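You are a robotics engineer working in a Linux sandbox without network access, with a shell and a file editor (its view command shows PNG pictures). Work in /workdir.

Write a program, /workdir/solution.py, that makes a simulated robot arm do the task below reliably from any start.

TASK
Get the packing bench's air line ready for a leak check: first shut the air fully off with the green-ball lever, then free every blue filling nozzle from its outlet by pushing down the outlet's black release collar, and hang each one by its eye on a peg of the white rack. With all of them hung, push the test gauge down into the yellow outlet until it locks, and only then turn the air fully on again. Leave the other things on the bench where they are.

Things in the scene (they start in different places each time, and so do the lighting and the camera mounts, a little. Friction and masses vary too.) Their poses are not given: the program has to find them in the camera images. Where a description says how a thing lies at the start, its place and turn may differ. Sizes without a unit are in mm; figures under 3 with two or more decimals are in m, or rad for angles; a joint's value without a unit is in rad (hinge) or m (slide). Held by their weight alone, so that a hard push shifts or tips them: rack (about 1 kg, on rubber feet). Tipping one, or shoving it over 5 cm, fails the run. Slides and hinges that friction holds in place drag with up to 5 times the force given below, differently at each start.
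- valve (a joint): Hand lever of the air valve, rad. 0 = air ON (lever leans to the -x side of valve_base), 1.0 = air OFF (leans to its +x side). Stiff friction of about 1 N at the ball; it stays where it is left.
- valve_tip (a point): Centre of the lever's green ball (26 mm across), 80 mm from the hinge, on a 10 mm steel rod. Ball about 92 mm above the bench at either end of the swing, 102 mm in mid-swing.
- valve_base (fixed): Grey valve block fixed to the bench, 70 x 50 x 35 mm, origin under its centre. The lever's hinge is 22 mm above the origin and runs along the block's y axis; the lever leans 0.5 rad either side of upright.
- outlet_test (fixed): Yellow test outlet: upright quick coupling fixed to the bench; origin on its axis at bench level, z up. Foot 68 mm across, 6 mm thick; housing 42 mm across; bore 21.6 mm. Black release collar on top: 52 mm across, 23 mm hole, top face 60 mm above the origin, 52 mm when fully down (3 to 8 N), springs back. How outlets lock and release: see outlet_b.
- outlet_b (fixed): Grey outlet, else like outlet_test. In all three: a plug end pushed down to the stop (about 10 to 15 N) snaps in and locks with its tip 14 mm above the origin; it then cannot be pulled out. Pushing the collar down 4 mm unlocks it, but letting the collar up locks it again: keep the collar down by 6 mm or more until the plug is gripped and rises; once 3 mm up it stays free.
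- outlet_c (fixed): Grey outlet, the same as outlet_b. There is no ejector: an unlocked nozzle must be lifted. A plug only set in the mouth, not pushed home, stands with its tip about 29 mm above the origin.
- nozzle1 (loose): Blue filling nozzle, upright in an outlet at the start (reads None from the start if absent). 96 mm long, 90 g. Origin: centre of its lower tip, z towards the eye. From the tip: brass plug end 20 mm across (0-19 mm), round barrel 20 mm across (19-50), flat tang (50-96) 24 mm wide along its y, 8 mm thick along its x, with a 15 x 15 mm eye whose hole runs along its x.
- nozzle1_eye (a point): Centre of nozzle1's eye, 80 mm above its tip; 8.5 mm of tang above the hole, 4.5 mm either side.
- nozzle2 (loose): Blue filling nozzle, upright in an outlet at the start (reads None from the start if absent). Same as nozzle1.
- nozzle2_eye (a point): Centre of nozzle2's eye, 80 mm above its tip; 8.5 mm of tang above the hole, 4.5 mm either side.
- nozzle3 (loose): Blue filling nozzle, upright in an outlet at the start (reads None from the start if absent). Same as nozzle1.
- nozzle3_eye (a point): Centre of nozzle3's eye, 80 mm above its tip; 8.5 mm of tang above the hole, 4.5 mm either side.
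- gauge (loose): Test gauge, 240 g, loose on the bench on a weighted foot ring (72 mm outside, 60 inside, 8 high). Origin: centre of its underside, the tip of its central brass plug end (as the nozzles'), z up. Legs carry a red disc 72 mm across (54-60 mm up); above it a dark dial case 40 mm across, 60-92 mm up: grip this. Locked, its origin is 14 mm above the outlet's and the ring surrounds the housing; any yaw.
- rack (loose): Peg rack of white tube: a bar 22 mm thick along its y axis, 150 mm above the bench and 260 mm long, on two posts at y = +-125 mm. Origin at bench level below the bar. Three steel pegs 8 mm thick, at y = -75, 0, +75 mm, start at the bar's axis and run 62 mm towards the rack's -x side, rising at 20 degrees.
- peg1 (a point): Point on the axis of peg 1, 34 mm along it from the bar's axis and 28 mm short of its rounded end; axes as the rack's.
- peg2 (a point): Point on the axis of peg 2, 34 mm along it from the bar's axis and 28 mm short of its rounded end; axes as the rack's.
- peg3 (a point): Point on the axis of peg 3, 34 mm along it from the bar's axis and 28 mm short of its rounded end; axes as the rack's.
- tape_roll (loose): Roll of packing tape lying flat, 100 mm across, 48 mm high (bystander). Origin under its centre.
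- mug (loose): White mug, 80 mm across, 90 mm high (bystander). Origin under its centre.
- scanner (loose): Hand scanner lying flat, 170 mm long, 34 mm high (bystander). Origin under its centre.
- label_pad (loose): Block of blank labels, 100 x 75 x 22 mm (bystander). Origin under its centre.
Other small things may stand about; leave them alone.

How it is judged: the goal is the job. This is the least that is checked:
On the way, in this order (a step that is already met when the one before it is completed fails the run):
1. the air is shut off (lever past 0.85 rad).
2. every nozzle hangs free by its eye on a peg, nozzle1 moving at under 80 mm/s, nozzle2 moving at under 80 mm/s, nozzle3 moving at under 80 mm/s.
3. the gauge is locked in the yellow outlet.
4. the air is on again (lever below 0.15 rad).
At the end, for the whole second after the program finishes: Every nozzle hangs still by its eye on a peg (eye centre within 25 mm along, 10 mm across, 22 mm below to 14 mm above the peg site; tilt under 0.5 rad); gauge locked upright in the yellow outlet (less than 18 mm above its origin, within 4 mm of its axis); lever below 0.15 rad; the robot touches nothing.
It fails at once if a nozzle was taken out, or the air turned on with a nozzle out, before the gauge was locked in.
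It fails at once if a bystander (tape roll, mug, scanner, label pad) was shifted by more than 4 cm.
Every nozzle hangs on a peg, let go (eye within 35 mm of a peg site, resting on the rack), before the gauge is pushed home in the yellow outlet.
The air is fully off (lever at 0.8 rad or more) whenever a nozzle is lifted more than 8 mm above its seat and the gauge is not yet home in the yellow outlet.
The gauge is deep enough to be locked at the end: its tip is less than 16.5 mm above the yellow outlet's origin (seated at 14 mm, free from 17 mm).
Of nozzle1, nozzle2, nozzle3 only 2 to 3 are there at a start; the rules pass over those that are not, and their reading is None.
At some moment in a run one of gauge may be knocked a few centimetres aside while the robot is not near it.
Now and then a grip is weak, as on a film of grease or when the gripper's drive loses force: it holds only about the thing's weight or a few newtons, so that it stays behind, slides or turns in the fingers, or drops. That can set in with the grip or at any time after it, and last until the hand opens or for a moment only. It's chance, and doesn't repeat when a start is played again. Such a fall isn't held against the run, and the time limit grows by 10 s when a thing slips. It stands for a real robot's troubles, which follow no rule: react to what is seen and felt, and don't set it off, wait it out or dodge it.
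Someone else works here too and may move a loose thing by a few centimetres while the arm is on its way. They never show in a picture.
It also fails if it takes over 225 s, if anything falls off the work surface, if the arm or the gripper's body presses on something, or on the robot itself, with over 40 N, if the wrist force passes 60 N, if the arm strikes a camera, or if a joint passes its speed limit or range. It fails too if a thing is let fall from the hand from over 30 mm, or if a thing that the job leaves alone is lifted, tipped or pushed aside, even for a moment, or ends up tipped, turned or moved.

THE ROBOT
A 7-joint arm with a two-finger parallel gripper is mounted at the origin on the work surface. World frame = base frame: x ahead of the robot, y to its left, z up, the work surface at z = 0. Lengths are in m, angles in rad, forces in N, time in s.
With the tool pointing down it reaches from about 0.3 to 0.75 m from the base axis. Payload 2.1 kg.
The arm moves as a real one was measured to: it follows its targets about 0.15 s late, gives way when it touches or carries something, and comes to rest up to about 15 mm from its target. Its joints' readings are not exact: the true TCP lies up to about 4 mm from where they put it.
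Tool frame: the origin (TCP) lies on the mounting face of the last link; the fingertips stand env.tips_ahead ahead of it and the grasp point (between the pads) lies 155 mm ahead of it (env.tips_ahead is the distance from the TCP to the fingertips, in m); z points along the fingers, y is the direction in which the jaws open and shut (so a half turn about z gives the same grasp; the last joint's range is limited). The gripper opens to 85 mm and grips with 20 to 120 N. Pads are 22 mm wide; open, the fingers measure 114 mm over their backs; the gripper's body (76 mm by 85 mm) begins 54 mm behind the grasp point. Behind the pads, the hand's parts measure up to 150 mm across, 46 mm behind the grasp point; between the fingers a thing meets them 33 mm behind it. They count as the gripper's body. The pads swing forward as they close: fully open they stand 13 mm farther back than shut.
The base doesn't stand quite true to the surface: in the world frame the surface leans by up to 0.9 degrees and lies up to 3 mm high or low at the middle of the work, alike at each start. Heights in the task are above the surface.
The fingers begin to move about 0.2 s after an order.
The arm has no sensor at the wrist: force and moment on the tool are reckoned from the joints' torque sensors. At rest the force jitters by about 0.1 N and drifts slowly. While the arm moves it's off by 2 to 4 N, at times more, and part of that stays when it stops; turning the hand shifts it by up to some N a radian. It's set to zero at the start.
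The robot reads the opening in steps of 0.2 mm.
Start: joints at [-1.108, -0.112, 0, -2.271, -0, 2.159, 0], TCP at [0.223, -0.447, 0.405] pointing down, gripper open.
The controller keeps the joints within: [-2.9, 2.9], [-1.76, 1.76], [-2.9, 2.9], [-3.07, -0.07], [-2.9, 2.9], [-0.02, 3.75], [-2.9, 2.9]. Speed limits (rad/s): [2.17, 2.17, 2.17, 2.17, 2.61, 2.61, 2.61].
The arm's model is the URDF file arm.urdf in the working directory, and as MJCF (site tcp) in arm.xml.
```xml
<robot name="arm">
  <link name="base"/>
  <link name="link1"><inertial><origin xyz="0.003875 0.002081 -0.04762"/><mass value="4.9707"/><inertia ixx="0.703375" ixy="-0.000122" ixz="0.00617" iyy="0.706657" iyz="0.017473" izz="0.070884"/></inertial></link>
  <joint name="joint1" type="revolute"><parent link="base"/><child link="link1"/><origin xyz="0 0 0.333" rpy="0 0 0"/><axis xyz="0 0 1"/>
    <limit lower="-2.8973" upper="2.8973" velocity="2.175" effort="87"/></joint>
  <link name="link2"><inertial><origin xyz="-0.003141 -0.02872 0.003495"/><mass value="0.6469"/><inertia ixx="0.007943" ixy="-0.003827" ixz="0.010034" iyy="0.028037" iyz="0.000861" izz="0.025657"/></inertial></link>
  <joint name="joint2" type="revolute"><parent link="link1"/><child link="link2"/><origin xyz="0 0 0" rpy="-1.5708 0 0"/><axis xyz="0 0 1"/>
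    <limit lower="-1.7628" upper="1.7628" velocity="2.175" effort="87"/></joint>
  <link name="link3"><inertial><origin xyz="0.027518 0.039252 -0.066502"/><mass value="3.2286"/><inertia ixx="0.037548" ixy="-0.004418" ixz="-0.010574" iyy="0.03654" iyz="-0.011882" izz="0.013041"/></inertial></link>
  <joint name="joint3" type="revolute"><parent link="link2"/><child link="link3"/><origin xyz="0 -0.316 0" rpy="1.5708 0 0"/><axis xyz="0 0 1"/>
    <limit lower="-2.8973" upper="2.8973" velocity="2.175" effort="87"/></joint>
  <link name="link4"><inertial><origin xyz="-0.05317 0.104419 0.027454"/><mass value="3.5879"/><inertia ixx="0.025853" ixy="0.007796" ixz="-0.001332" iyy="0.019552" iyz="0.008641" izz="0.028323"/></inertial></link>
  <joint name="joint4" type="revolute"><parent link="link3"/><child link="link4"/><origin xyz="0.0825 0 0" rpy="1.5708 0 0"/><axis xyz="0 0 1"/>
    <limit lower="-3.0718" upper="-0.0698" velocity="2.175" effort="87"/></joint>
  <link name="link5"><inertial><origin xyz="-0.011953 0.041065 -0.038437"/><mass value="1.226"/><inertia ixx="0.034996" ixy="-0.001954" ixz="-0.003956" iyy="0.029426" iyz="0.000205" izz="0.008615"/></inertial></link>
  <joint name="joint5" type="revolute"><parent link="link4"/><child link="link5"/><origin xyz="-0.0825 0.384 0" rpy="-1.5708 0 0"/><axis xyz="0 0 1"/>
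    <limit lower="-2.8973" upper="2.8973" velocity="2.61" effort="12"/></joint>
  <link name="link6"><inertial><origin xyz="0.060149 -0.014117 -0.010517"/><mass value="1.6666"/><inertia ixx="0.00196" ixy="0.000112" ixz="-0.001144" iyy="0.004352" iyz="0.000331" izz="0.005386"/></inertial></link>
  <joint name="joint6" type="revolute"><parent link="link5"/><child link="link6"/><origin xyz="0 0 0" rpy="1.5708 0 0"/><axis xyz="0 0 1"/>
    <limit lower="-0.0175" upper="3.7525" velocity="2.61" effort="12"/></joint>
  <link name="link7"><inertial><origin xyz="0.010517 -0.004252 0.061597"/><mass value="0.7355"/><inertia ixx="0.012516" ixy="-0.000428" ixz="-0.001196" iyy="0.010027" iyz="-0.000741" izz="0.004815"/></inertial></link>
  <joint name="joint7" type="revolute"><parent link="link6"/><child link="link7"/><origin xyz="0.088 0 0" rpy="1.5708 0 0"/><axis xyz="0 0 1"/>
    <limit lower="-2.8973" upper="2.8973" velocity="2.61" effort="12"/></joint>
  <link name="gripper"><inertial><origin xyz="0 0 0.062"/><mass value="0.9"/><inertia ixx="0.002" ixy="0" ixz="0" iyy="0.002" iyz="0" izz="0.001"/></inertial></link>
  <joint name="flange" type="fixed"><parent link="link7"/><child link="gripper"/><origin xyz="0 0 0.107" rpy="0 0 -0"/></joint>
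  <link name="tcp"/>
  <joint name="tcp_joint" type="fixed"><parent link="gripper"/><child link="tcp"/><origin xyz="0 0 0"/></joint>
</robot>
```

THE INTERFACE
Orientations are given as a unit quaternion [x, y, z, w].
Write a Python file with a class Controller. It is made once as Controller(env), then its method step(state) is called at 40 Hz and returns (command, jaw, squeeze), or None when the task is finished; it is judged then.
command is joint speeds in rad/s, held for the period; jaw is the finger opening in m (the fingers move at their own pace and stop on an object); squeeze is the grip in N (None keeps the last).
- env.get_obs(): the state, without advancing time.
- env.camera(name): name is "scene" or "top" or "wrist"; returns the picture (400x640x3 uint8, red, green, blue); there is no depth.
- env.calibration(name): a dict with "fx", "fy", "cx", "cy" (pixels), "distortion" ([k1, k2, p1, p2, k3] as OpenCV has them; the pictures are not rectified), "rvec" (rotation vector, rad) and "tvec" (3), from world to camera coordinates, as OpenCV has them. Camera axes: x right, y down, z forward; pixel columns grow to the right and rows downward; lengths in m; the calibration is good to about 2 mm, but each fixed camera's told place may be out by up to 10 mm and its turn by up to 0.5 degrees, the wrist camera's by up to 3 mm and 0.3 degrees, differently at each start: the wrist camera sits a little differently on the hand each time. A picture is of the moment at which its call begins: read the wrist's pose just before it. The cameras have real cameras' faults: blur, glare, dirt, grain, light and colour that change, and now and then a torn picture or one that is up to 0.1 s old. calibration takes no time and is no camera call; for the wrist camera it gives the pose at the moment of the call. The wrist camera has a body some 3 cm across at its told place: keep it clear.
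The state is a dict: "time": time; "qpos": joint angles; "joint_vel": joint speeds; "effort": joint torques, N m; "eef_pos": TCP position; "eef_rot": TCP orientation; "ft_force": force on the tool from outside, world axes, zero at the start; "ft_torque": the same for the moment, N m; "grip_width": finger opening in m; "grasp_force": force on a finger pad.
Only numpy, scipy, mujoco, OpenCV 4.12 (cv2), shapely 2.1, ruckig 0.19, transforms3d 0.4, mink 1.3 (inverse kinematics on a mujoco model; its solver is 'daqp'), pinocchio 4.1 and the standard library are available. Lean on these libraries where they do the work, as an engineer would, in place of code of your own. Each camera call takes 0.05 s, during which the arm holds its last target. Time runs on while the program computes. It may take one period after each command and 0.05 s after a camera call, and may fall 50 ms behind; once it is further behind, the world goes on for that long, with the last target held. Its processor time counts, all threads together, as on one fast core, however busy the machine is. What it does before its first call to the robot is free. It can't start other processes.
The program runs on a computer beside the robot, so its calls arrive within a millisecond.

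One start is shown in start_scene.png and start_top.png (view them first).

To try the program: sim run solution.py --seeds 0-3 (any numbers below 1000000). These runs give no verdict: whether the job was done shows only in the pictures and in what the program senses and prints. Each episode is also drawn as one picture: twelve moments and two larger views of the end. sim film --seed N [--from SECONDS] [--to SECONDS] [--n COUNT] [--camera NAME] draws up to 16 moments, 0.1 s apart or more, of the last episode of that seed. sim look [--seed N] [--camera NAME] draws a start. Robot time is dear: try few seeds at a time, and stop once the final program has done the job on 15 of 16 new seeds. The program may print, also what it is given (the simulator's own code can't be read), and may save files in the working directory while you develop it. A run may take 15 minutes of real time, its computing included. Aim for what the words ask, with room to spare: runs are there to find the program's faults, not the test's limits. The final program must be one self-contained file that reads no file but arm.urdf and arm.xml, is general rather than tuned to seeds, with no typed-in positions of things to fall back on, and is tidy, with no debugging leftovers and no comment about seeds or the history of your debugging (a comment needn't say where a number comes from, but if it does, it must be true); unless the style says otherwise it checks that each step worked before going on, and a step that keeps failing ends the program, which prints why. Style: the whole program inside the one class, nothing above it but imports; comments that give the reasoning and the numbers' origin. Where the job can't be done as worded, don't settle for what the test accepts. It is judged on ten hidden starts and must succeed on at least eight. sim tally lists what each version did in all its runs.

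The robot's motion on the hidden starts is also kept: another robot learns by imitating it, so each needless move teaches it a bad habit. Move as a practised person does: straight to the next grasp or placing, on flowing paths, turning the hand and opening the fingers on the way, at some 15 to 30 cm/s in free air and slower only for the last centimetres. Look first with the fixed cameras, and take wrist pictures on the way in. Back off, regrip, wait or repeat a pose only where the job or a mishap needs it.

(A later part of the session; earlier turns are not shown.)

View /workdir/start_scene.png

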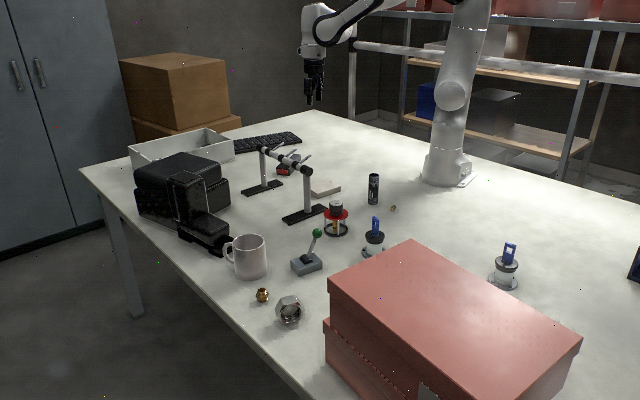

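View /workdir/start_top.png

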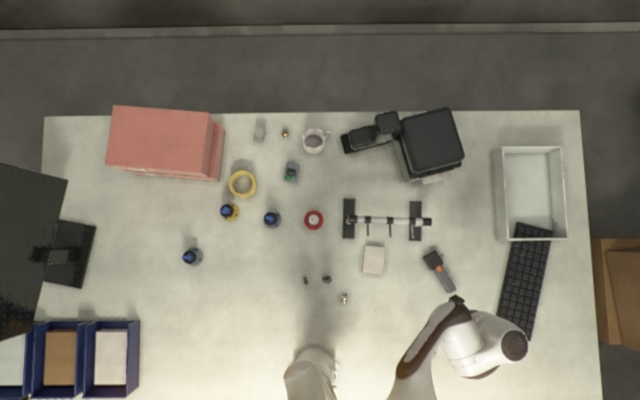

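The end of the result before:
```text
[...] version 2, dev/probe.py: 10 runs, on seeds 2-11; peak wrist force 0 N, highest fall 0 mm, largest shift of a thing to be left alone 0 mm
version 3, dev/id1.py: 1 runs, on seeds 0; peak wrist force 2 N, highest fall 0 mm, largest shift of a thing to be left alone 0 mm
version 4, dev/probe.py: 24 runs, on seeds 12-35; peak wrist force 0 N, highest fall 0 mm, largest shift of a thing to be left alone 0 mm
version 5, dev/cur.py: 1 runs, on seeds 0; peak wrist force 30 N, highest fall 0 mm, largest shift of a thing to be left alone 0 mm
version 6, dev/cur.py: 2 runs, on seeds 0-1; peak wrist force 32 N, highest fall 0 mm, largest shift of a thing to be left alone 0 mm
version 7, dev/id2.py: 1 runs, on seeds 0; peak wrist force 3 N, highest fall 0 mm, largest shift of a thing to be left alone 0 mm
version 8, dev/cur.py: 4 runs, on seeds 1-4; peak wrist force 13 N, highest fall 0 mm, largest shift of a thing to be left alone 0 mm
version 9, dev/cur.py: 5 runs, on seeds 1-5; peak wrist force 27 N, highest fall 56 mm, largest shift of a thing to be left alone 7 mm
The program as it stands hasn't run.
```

View /workdir/start_scene.png

```bash
cd /workdir && cat data/out.txt | head -150; python3 dev/rep.py 5 9 18; cat dev/t7.py dev/t8.py; cat dev/load.py dev/vis.py
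```

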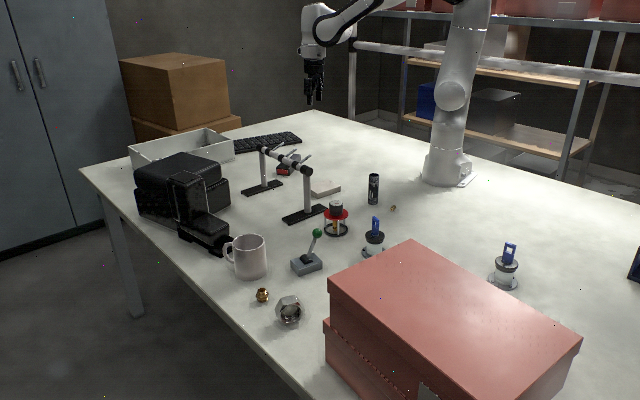

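```text
seed 2: ran (18.47 s, 0.34 s of it while the program computed)
  peaks (forces smoothed over 0.04 s; joint_speed as a share of its limit): {'wrist_N': 19.5, 'joint_speed': 0.54}; upsets: ['rack was moved 19 mm at 13.8 s']
  printed:
      0.1 s  2 nozzles seen
      4.5 s  grip 24.2 mm 28 N
      6.6 s  air off, lever at 0.98 rad
      9.4 s  collar down 6.8 mm, 10.2 N
      9.7 s  grip 23.5 mm 40 N
     10.5 s  hold [ -3.1   0.  130.6] [-3.1  0.  -0.8] 0.38
     13.4 s  hold [-3.300e+00  1.000e-01  1.305e+02] [-0.2  0.  -0.1] 0.46
     15.7 s  hold [-3.30e+00  1.00e-01  1.31e+02] [-0.  -0.   0.4] 0.47
    Stopped at 16.9 s: nozzle not on the peg
    dump 6581
seed 3: ran (42.27 s, 0.89 s of it while the program computed)
  peaks (forces smoothed over 0.04 s; joint_speed as a share of its limit): {'wrist_N': 26.66, 'joint_speed': 0.55}; upsets: ['rack was moved 25 mm at 1.7 s', 'gauge knocked at 35.7 s']
  printed:
      0.1 s  2 nozzles seen
      4.3 s  grip 24.2 mm 28 N
      6.2 s  air off, lever at 0.99 rad
      9.3 s  collar down 6.2 mm, 13.4 N
      9.6 s  grip 23.4 mm 40 N
     10.4 s  hold [ -3.5   0.3 129.9] [-3.5  0.3 -1.5] 0.44
     12.9 s  hold [ -3.6   0.2 130.2] [-0.2 -0.1  0.4] 0.48
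     15.2 s  hold [ -3.9   0.3 130.2] [-0.2  0.1 -0.1] 0.39
     16.1 s  nozzle hung
     19.9 s  collar down 5.2 mm, 17.4 N
     20.2 s  grip 23.4 mm 39 N
     21.1 s  hold [ -3.5   0.2 130.7] [-3.5  0.2 -0.7] 0.44
     23.7 s  hold [ -3.3   0.2 130.8] [ 0.2 -0.1  0.1] 0.48
     26.1 s  hold [ -3.6   0.2 130.8] [-0.3 -0.  -0. ] 0.38
     26.9 s  nozzle hung
     29.4 s  grip 38.4 mm 60 N
     29.9 s  hold [  0.9   0.6 239.4] [ 0.7  0.6 -0.6] 0.95
     32.0 s  hold [  0.6   0.6 237.9] [-0.3 -0.1 -1.5] 0.92
     34.2 s  gauge at 16.5 mm, 24.7 N
     34.3 s  hold [  0.4   0.6 238.5] [-0.2  0.   0.7] 0.73
     37.8 s  grip 24.2 mm 28 N
     39.8 s  air on, lever at 0.00 rad
     40.2 s  done
    dump 6587
seed 4: ran (40.73 s, 0.61 s of it while the program computed)
  peaks (forces smoothed over 0.04 s; joint_speed as a share of its limit): {'wrist_N': 21.8, 'joint_speed': 0.55}
  printed:
      0.1 s  3 nozzles seen
      4.2 s  grip 24.2 mm 28 N
      6.2 s  air off, lever at 1.00 rad
      9.7 s  collar down 6.7 mm, 15.6 N
     10.0 s  grip 23.4 mm 40 N
     10.8 s  hold [ -3.2   0.2 131. ] [-3.2  0.2 -0.4] 0.50
     13.6 s  hold [ -3.6  -0.  129.9] [-0.4 -0.2 -1.1] 0.65
     15.9 s  hold [-3.700e+00 -1.000e-01  1.296e+02] [-0.1 -0.1 -0.3] 0.56
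     16.8 s  nozzle hung
     20.8 s  collar down 5.5 mm, 14.0 N
     21.1 s  grip 23.7 mm 38 N
     21.9 s  hold [ -1.    0.4 131.7] [-1.   0.4  0.3] 0.58
     24.6 s  hold [ -0.2   0.8 132.3] [0.8 0.4 0.5] 0.59
     26.9 s  hold [ -0.    0.8 132.4] [0.2 0.  0.1] 0.62
     27.8 s  nozzle hung
     31.9 s  collar down 4.3 mm, 15.5 N
     32.2 s  grip 23.4 mm 39 N
     33.0 s  hold [ -3.2   0.4 131.1] [-3.2  0.4 -0.3] 0.54
     35.7 s  hold [ -2.9   0.3 131.3] [ 0.4 -0.1  0.2] 0.52
     38.1 s  hold [ -3.    0.3 130.9] [-0.2  0.  -0.3] 0.48
     39.0 s  nozzle hung
    Stopped at 39.0 s: the hand has no room at the gauge
    dump 6584
seed 5: ran (56.69 s, 0.67 s of it while the program computed)
  peaks (forces smoothed over 0.04 s; joint_speed as a share of its limit): {'wrist_N': 25.28, 'joint_speed': 0.56}; upsets: ['gauge knocked at 18.3 s']
  printed:
      0.1 s  3 nozzles seen
      4.2 s  grip 24.2 mm 28 N
      6.2 s  air off, lever at 1.00 rad
      9.8 s  collar down 6.7 mm, 15.0 N
     10.1 s  grip 23.7 mm 38 N
     10.9 s  hold [ -0.5   0.3 130.6] [-0.5  0.3 -0.8] 0.54
     13.8 s  hold [ -0.2   0.4 130.8] [0.2 0.1 0.2] 0.54
     16.1 s  hold [1.000e-01 5.000e-01 1.312e+02] [0.3 0.1 0.5] 0.55
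     17.0 s  nozzle hung
     21.6 s  collar down 6.3 mm, 13.6 N
     21.9 s  grip 23.4 mm 40 N
     22.8 s  hold [ -1.4   0.4 132.5] [-1.4  0.4  1.1] 0.64
     26.0 s  hold [-1.700e+00  1.000e-01  1.317e+02] [-0.3 -0.3 -0.8] 0.48
     28.3 s  hold [ -1.7   0.  131.5] [ 0.  -0.1 -0.2] 0.49
     29.2 s  nozzle hung
     33.9 s  collar down 5.4 mm, 12.4 N
     34.2 s  grip 23.5 mm 39 N
     35.0 s  hold [ -1.8   0.4 131.2] [-1.8  0.4 -0.2] 0.45
     38.2 s  hold [ -2.2   0.4 131.2] [-0.4 -0.   0.1] 0.47
     40.6 s  hold [ -1.8   0.5 131.5] [0.3 0.1 0.3] 0.55
     41.5 s  nozzle hung
     44.0 s  grip 38.4 mm 61 N
     44.4 s  hold [2.000e-01 6.000e-01 2.383e+02] [ 0.1  0.6 -1.9] 0.96
     46.6 s  hold [  0.3   0.4 240. ] [ 0.1 -0.2  1.8] 0.94
     48.9 s  gauge at 15.8 mm, 25.0 N
     49.0 s  hold [1.000e-01 5.000e-01 2.399e+02] [-0.2  0.1 -0.2] 0.87
     52.4 s  grip 24.2 mm 28 N
     54.4 s  air on, lever at 0.01 rad
     54.9 s  done
    dump 6585
seed 2 drawn, picture: /workdir/pics/film_50_2.png
seed 3 drawn, picture: /workdir/pics/film_50_3.png
seed 4 drawn, picture: /workdir/pics/film_50_4.png
seed 5 drawn, picture: /workdir/pics/film_50_5.png
4 run
mount [-2.5 -1.3  2. ]
 12.5 #11 rack   1 v0.28 est [ 563.5 -270.4  160.6] [-9.4  0.2 -0.6] fit-est [ 0.6 -3.8 -1.8] 0.61 n77 sq [ 1.5  0.6 -5.  -2.6  4.7 -0.7] sz0.4 sh [ -1.2 -10.2   4.6]
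 13.3 #12 rack   1 v0.08 est [ 562.8 -273.4  160.5] [-7.8  0.2 -0.6] fit-est [-0.8  3.2  1.8] 0.88 n186 sq [ 1.5  0.  -4.5 -3.5  5.1 -0.8] sz-0.0 sh [ -1.2 -10.8   4.5]
 13.7 #13 rack   1 v0.06 est [ 562.4 -270.2  161.4] [-7.4  0.2 -0.7] fit-est [-0.7 -0.3  1.3] 0.86 n176 sq [ 1.  -0.1 -3.9 -4.   5.3 -0.6] sz-0.1 sh [ -0.8 -11.7   4.8]
from off import *
def feet(x):
    fx,fy,z0,z1,pr=x;o=[]
    for g in(-1,1):o+=[(c.DARK,c.box((-fx,0),(g*125-fy,g*125+fy),(z0,z1))),(c.HIDE,c.box((-3,fx+3),(g*125-fy-3,g*125+fy+3),(z0,z1+1))),(c.WHITE,c.rod((0,g*125,z1),(0,g*125,140),pr))]
    return o
V=[]
for sd in(0,1,3,4,5):
    d=load(sd);T=[t for t,m in d['msg'] if m=='nozzle hung']
    for k in d['looks']:
        if k.after.name=='rack':
            nxt=min(t for t in T if t>k.t);last=[l for l in d['looks'] if l.after.name=='rack' and l.t<nxt][-1]
            if k is last:V+=[(sd,v,k.after) for v in d['pics'] if k.t-.3<v.time<nxt+.1 and np.linalg.norm(v.twist[:3])<.13]
for sd,v,r in V:
    blue=cv2.dilate((c.tint(v,c.BLUE)>.12).astype('u1'),np.ones((9,9)));v.mask=v.mask|blue;v.mask[255:]=1
x=np.array([70,21,3,10,11.])
for reach in(5,5,4,3,3,2.5):
    A=[];b=[]
    for sd,v,r in V:
        R,p=r.R,r.p;P,n,cc=c.outline(v,feet(x),R,p);uv=c.project(v,P@R.T+p);res,g=c.edges(v,uv,n,cc,reach);J=np.zeros((len(P),5))
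        for j in range(5):
            xx=x.copy();xx[j]+=.2;P2,n2,c2=c.outline(v,feet(xx),R,p,.7);u2=c.project(v,P2@R.T+p)
            m=(np.linalg.norm(uv[:,None]-u2,axis=2)+9*(cc[:,None]!=c2)+3*(1-n@n2.T));J[:,j]=((u2[m.argmin(1)]-uv)*n).sum(1)/.2*(m.min(1)<1.5)
        w=np.sqrt(g*g/(g*g+.015**2)/(1+(res/(reach/4))**2));A.append(J*w[:,None]);b.append(res*w)
    x+=np.linalg.lstsq(np.vstack(A+[np.eye(5)*3]),np.r_[np.concatenate(b),np.zeros(5)],rcond=None)[0]
print(x);L=[]
for i,(sd,v,r) in enumerate(V):
    f=drain(c.fit(v,feet(x),r.R,r.p,[.01,.01,1e-4,1e-4,1e-4,.1]));print(sd,v.n,r.R.T@(f.p+f.R@[-.05,0,0]-r.p-r.R@[-.05,0,0])*1e3,'%.1f'%eul(f.R@r.R.T)[0],'%.2f'%f.good,len(f.hit))
    if i%5==1:L.append(draw(v,f,2))
sheet(L,'pics/a.png')
from off import *
L=[]
for sd in(0,1,3,5):
    d=load(sd)
    for f in d['fits']:
        if f.tool and f.fit and c.RED in f.fit.by_paint:
            v=d['pics'][f.n].from_tool;o=[]
            S=c.GAUGE+[(c.DARK,c.rod((0,0,1.5),(0,0,7),35.5))]
            g=drain(c.fit(v,S,f.R0,f.p0,(.003,.002,.003,.01,.03,.001),(10,6,3,2.5)));print(sd,f.n,f.fit.p*1e3,g.p*1e3,eul(g.R@c.DOWN),g.by_paint.values());L.append(draw(v,g))
sheet(L,'pics/c.png')
import pickle,cv2
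def load(n):
    d=pickle.load(open('data/r%s.pkl'%n,'rb'))
    for v in d['pics']:
        v.image=v.from_tool.image=cv2.imdecode(v.image,1);v.mask=v.from_tool.mask=cv2.imdecode(v.mask,0)
    return d
from types import SimpleNamespace as Record
import cv2, numpy as np
from scipy.spatial.transform import Rotation
class V:
    HIDE, WHITE, DARK, BLUE, RED, GREEN, YELLOW, STEEL = range(1, 9)
    TINT = {WHITE:(.33,.34,.33), DARK: (-.33, -.34, -.33), STEEL: (-.33, -.34, -.33), BLUE: (-.6, -.4, 1), RED: (1, -.5, -.5), GREEN: (-.6, 1, -.4), YELLOW: (.5, .5, -1)}
    @staticmethod
    def turn(yaw, pitch=0., roll=0.):
        return Rotation.from_euler('ZYX', [yaw, pitch, roll]).as_matrix()
    @staticmethod
    def box(x, y, z):
        return np.array([(a, b, c) for a in x for b in y for c in z]) / 1000
    @staticmethod
    def rod(a, b, r):
        a, b = np.array(a, float), np.array(b, float)
        across = np.linalg.svd([b - a])[2][1:]
        t = np.linspace(0, 2 * np.pi, 36, endpoint=False)
        ring = r * np.c_[np.cos(t), np.sin(t)] @ across
        return np.vstack([a + ring, b + ring]) / 1000
    @staticmethod
    def ball(c, r):
        k = np.arange(300) + .5
        z = 1 - k / 150
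        t = k * np.pi * (3 - 5 ** .5)
        return (np.array(c) + r * np.c_[np.sqrt(1 - z * z) * np.cos(t), np.sqrt(1 - z * z) * np.sin(t), z]) / 1000
    def disc(s,r,z0,z1): return s.rod((0,0,z0),(0,0,z1),r)
    def rack(s,p=(13,10.5,14,111,139,62,4)):
        sr,sl,cr,c0,c1,pl,pr=p
        d=np.array([-np.cos(.349),0,np.sin(.349)]);o=[]
        for g in(-1,1):o+=[(s.HIDE,s.box((-70,70),(g*103,g*147),(0,10)))]
        bar=lambda a,b,r:s.rod((0,a,150),(0,b,150),r)
        for g in(-1,1):o+=[(s.DARK,bar(g*c0,g*c1,cr)),(s.WHITE,bar(g*sl,g*(75-sl),11)),(s.WHITE,bar(g*(75+sl),g*c0,11))]
        for y in(-75,0,75):
            c=np.array([0,y,150]);o+=[(s.DARK,bar(y-sl,y+sl,sr)),(s.STEEL,np.vstack([s.rod(c+13*d,c+(pl-4)*d,pr),s.ball(c+(pl-4)*d,pr)[::3]]))]
        return o
    def nozzle(s,z=0):
        b=lambda y,h:(s.BLUE,s.box((-4,4),y,np.add(h,z)))
        return [b((-12,12),(50,72.5)),b((-12,-7.5),(50,96)),b((7.5,12),(50,96)),b((-12,12),(87.5,96))]
    def outlet(s,p=(53,25.7,45,24,33.9,0),yellow=False,noz=False):
        o=[(s.YELLOW,s.disc(p[4],0,6)),(s.YELLOW,s.disc(21,6,45))] if yellow else []
        o+=[(s.DARK,s.disc(p[3],p[2],p[0])),(s.DARK,s.disc(p[1],p[0],60))]
        if noz:o+=[(s.BLUE,s.disc(10,61,64))]+s.nozzle(14)
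        return o
    def gauge(s): return [(s.RED,s.disc(35.9,54,60)),(s.HIDE,s.disc(20.5,60,92))]
    def valve(s,a=0):
        tip=np.array([80*np.sin(a-.5),0,22+80*np.cos(a-.5)])
        return [(s.DARK,s.box((-35,35),(-25,25),(0,35))),(s.HIDE,s.rod((0,0,22),tip,7)),(s.GREEN,s.ball(tip,13))]
    def hand(s,w,pad=(9.9,.15,0,7.5)):
        h=w*500;tip=116.2+np.sqrt(57.5**2-(h-5.7)**2);o=[]
        for g in(-1,1):
            pin=lambda x,y,z,r:s.rod((-x,g*y,z),(x,g*y,z),r)[::4]
            o+=[(s.DARK,s.box((-pad[0],pad[0]),(g*(h+pad[1]),g*(h+pad[3])),(tip-37,tip+pad[2]))),
                (s.HIDE,np.vstack([pin(9,h+11,tip-9,4),pin(14,h+8,tip-44.5,8),pin(14,h+25.5,tip-51,7)])),
                (s.HIDE,np.vstack([pin(19.5,h+7.5,tip-52,6),pin(19.5,13.2,71.7,6.5)])),
                (s.HIDE,np.vstack([pin(14,h+25.5,tip-51,7),pin(14,58+h/7,84-h/2,9)]))]
        return o+[(s.HIDE,s.box((-38,38),(-18,18),(60,74)))]
    def mkview(s,img,cal,st=None):
        K=np.array([[cal['fx'],0,cal['cx']],[0,cal['fy'],cal['cy']],[0,0,1]])
        if np.any(cal['distortion']):img=cv2.undistort(img,K,cal['distortion'])
        bench=np.percentile(img[:300:6,::6].reshape(-1,3),65,axis=0)
        return Record(img=img,K=K,R=Rotation.from_rotvec(cal['rvec']).as_matrix(),t=np.array(cal['tvec']),bench=bench,maps={},mask=np.zeros(img.shape[:2],'u1'))
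    def tint(s,view,colour):
        w=s.TINT[colour]
        if w not in view.maps:
            view.maps[w]=cv2.GaussianBlur(cv2.transform(view.img.astype('f4'),(w/view.bench)[None]),(0,0),1.)
        return view.maps[w]
    @staticmethod
    def project(view,P):
        h=(P@view.R.T+view.t)@view.K.T
        return h[...,:2]/np.maximum(h[...,2:],.01)
    def outline(s,view,parts,R,p,step=3):
        label=np.zeros_like(view.mask);rows=[]
        eye=R.T@(-view.R.T@view.t-p)
        for colour,pts in sorted(parts,key=lambda part:-np.linalg.norm(part[1].mean(0)-eye)):
            uv=s.project(view,pts@R.T+p)
            hull=cv2.convexHull(uv.astype('f4'),returnPoints=False)[:,0]
            cv2.fillConvexPoly(label,np.rint(uv[hull]*8).astype('i4'),colour,shift=3)
            if colour not in s.TINT:continue
            a,b=hull,np.roll(hull,-1);d=uv[b]-uv[a];L=np.hypot(*d.T)+1e-9;end=np.cumsum(L)
            at=np.arange(step/2,min(end[-1],2000),step);i=np.searchsorted(end,at);f=((end[i]-at)/L[i])[:,None]
            rows.append(np.c_[pts[a[i]]*f+pts[b[i]]*(1-f),d[i,1]/L[i],-d[i,0]/L[i],np.full(len(i),colour)])
        label[view.mask>0]=s.HIDE
        label[:3]=label[-3:]=label[:,:3]=label[:,-3:]=s.HIDE
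        rows=np.vstack(rows);P,n,c=rows[:,:3],rows[:,3:5],rows[:,5].astype(int)
        uv=s.project(view,P@R.T+p)
        def at(k):
            x,y=np.rint(uv+k*n).astype(int).T
            return label[y.clip(0,label.shape[0]-1),x.clip(0,label.shape[1]-1)]
        ok=(at(-1.5)==c)
        for k in(1.5,3.5):
            o=at(k);ok&=(o!=c)&(o!=s.HIDE)&~(np.isin(o,(s.DARK,s.STEEL))&np.isin(c,(s.DARK,s.STEEL)))&((c!=s.WHITE)|(o==s.DARK))
        return P[ok],n[ok],c[ok]
    def edges(s,view,uv,n,c,reach):
        k=np.arange(-reach-1,reach+1.1,.5);xy=(uv[:,None]+k[:,None]*n[:,None]).astype('f4');f=np.zeros(xy.shape[:2])
        for colour in set(c):
            m=c==colour;f[m]=cv2.remap(s.tint(view,colour),xy[m],None,cv2.INTER_CUBIC,borderMode=cv2.BORDER_REPLICATE)
        g=f[:,:-2]-f[:,2:];k=k[1:-1]
        i=np.argmax(g*np.exp(-.5*(k/reach)**2),1).clip(1,len(k)-2);r=np.arange(len(i))
        for _ in range(2): i=(i+(g[r,i+1]>g[r,i])-1*(g[r,i-1]>g[r,i])).clip(1,len(k)-2)
        a,b,d=g[r,i-1],g[r,i],g[r,i+1]
        peak=(b>=a)&(b>=d)&(b>0)
        return k[i]+.25*(a-d)/np.minimum(a-2*b+d,-1e-9)*peak,b*peak
    def fit(s,view,parts,R,p,sigma,reaches=(8,5,3,2.5)):
        x=np.zeros(6);W=np.diag(1/np.square(sigma))
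        for reach in reaches:
            P,n,c=s.outline(view,parts,R,p)
            if len(P)<12:return None
            uv=s.project(view,P@R.T+p);off,g=s.edges(view,uv,n,c,reach);goal=uv+off[:,None]*n
            w0=g*g/(g*g+.015**2)
            for _ in range(3):
                arm=P@R.T;uv=s.project(view,arm+p);r=((goal-uv)*n).sum(1)
                z=((arm+p)@view.R[2]+view.t[2])[:,None]
                Jp=np.c_[n*view.K[[0,1],[0,1]],-((uv-view.K[:2,2])*n).sum(1)]/z@view.R
                J=np.c_[Jp,np.cross(arm,Jp)];w=w0/(1+(r/(reach/4))**2)
                H=J.T@(w[:,None]*J);d=np.linalg.solve(H+W,J.T@(w*r)-W@x);x+=d
                p=p+d[:3];R=Rotation.from_rotvec(d[3:]).as_matrix()@R
        return Record(R=R,p=p,H=H,good=np.mean(w0*(abs(r)<1)),r=r,w=w,uv=uv,n=n,c=c,P=P,g=g)
    def draw(s,view,f,z=3,pad=25):
        im=np.clip(view.img*(190/view.bench),0,255).astype('u1');im=cv2.resize(im,None,fx=z,fy=z,interpolation=cv2.INTER_CUBIC)
        for u,r,g in zip(f.uv,f.r,f.g):cv2.circle(im,tuple(np.rint((u+.5)*z-.5).astype(int)),1,(0,255,0) if abs(r)<1 and g>.01 else (255,0,0),-1)
        lo=((f.uv.min(0)-pad)*z).astype(int).clip(0);hi=((f.uv.max(0)+pad)*z).astype(int)
        return im[lo[1]:hi[1],lo[0]:hi[0]]
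def sheet(L,fn,W=1900):
    rows=[[]];
    for im in L:
        im=im[:,:W]
        if sum(i.shape[1] for i in rows[-1])+im.shape[1]>W:rows.append([])
        rows[-1].append(im)
    o=[]
    for r in rows:
        h=max(i.shape[0] for i in r);a=np.hstack([np.pad(i,((0,h-i.shape[0]),(0,0),(0,0))) for i in r]);o.append(np.pad(a,((0,0),(0,W-a.shape[1]),(0,0))))
    cv2.imwrite(fn,np.vstack(o)[...,::-1])
```

View /workdir/pics/a.png

View /workdir/pics/b.png

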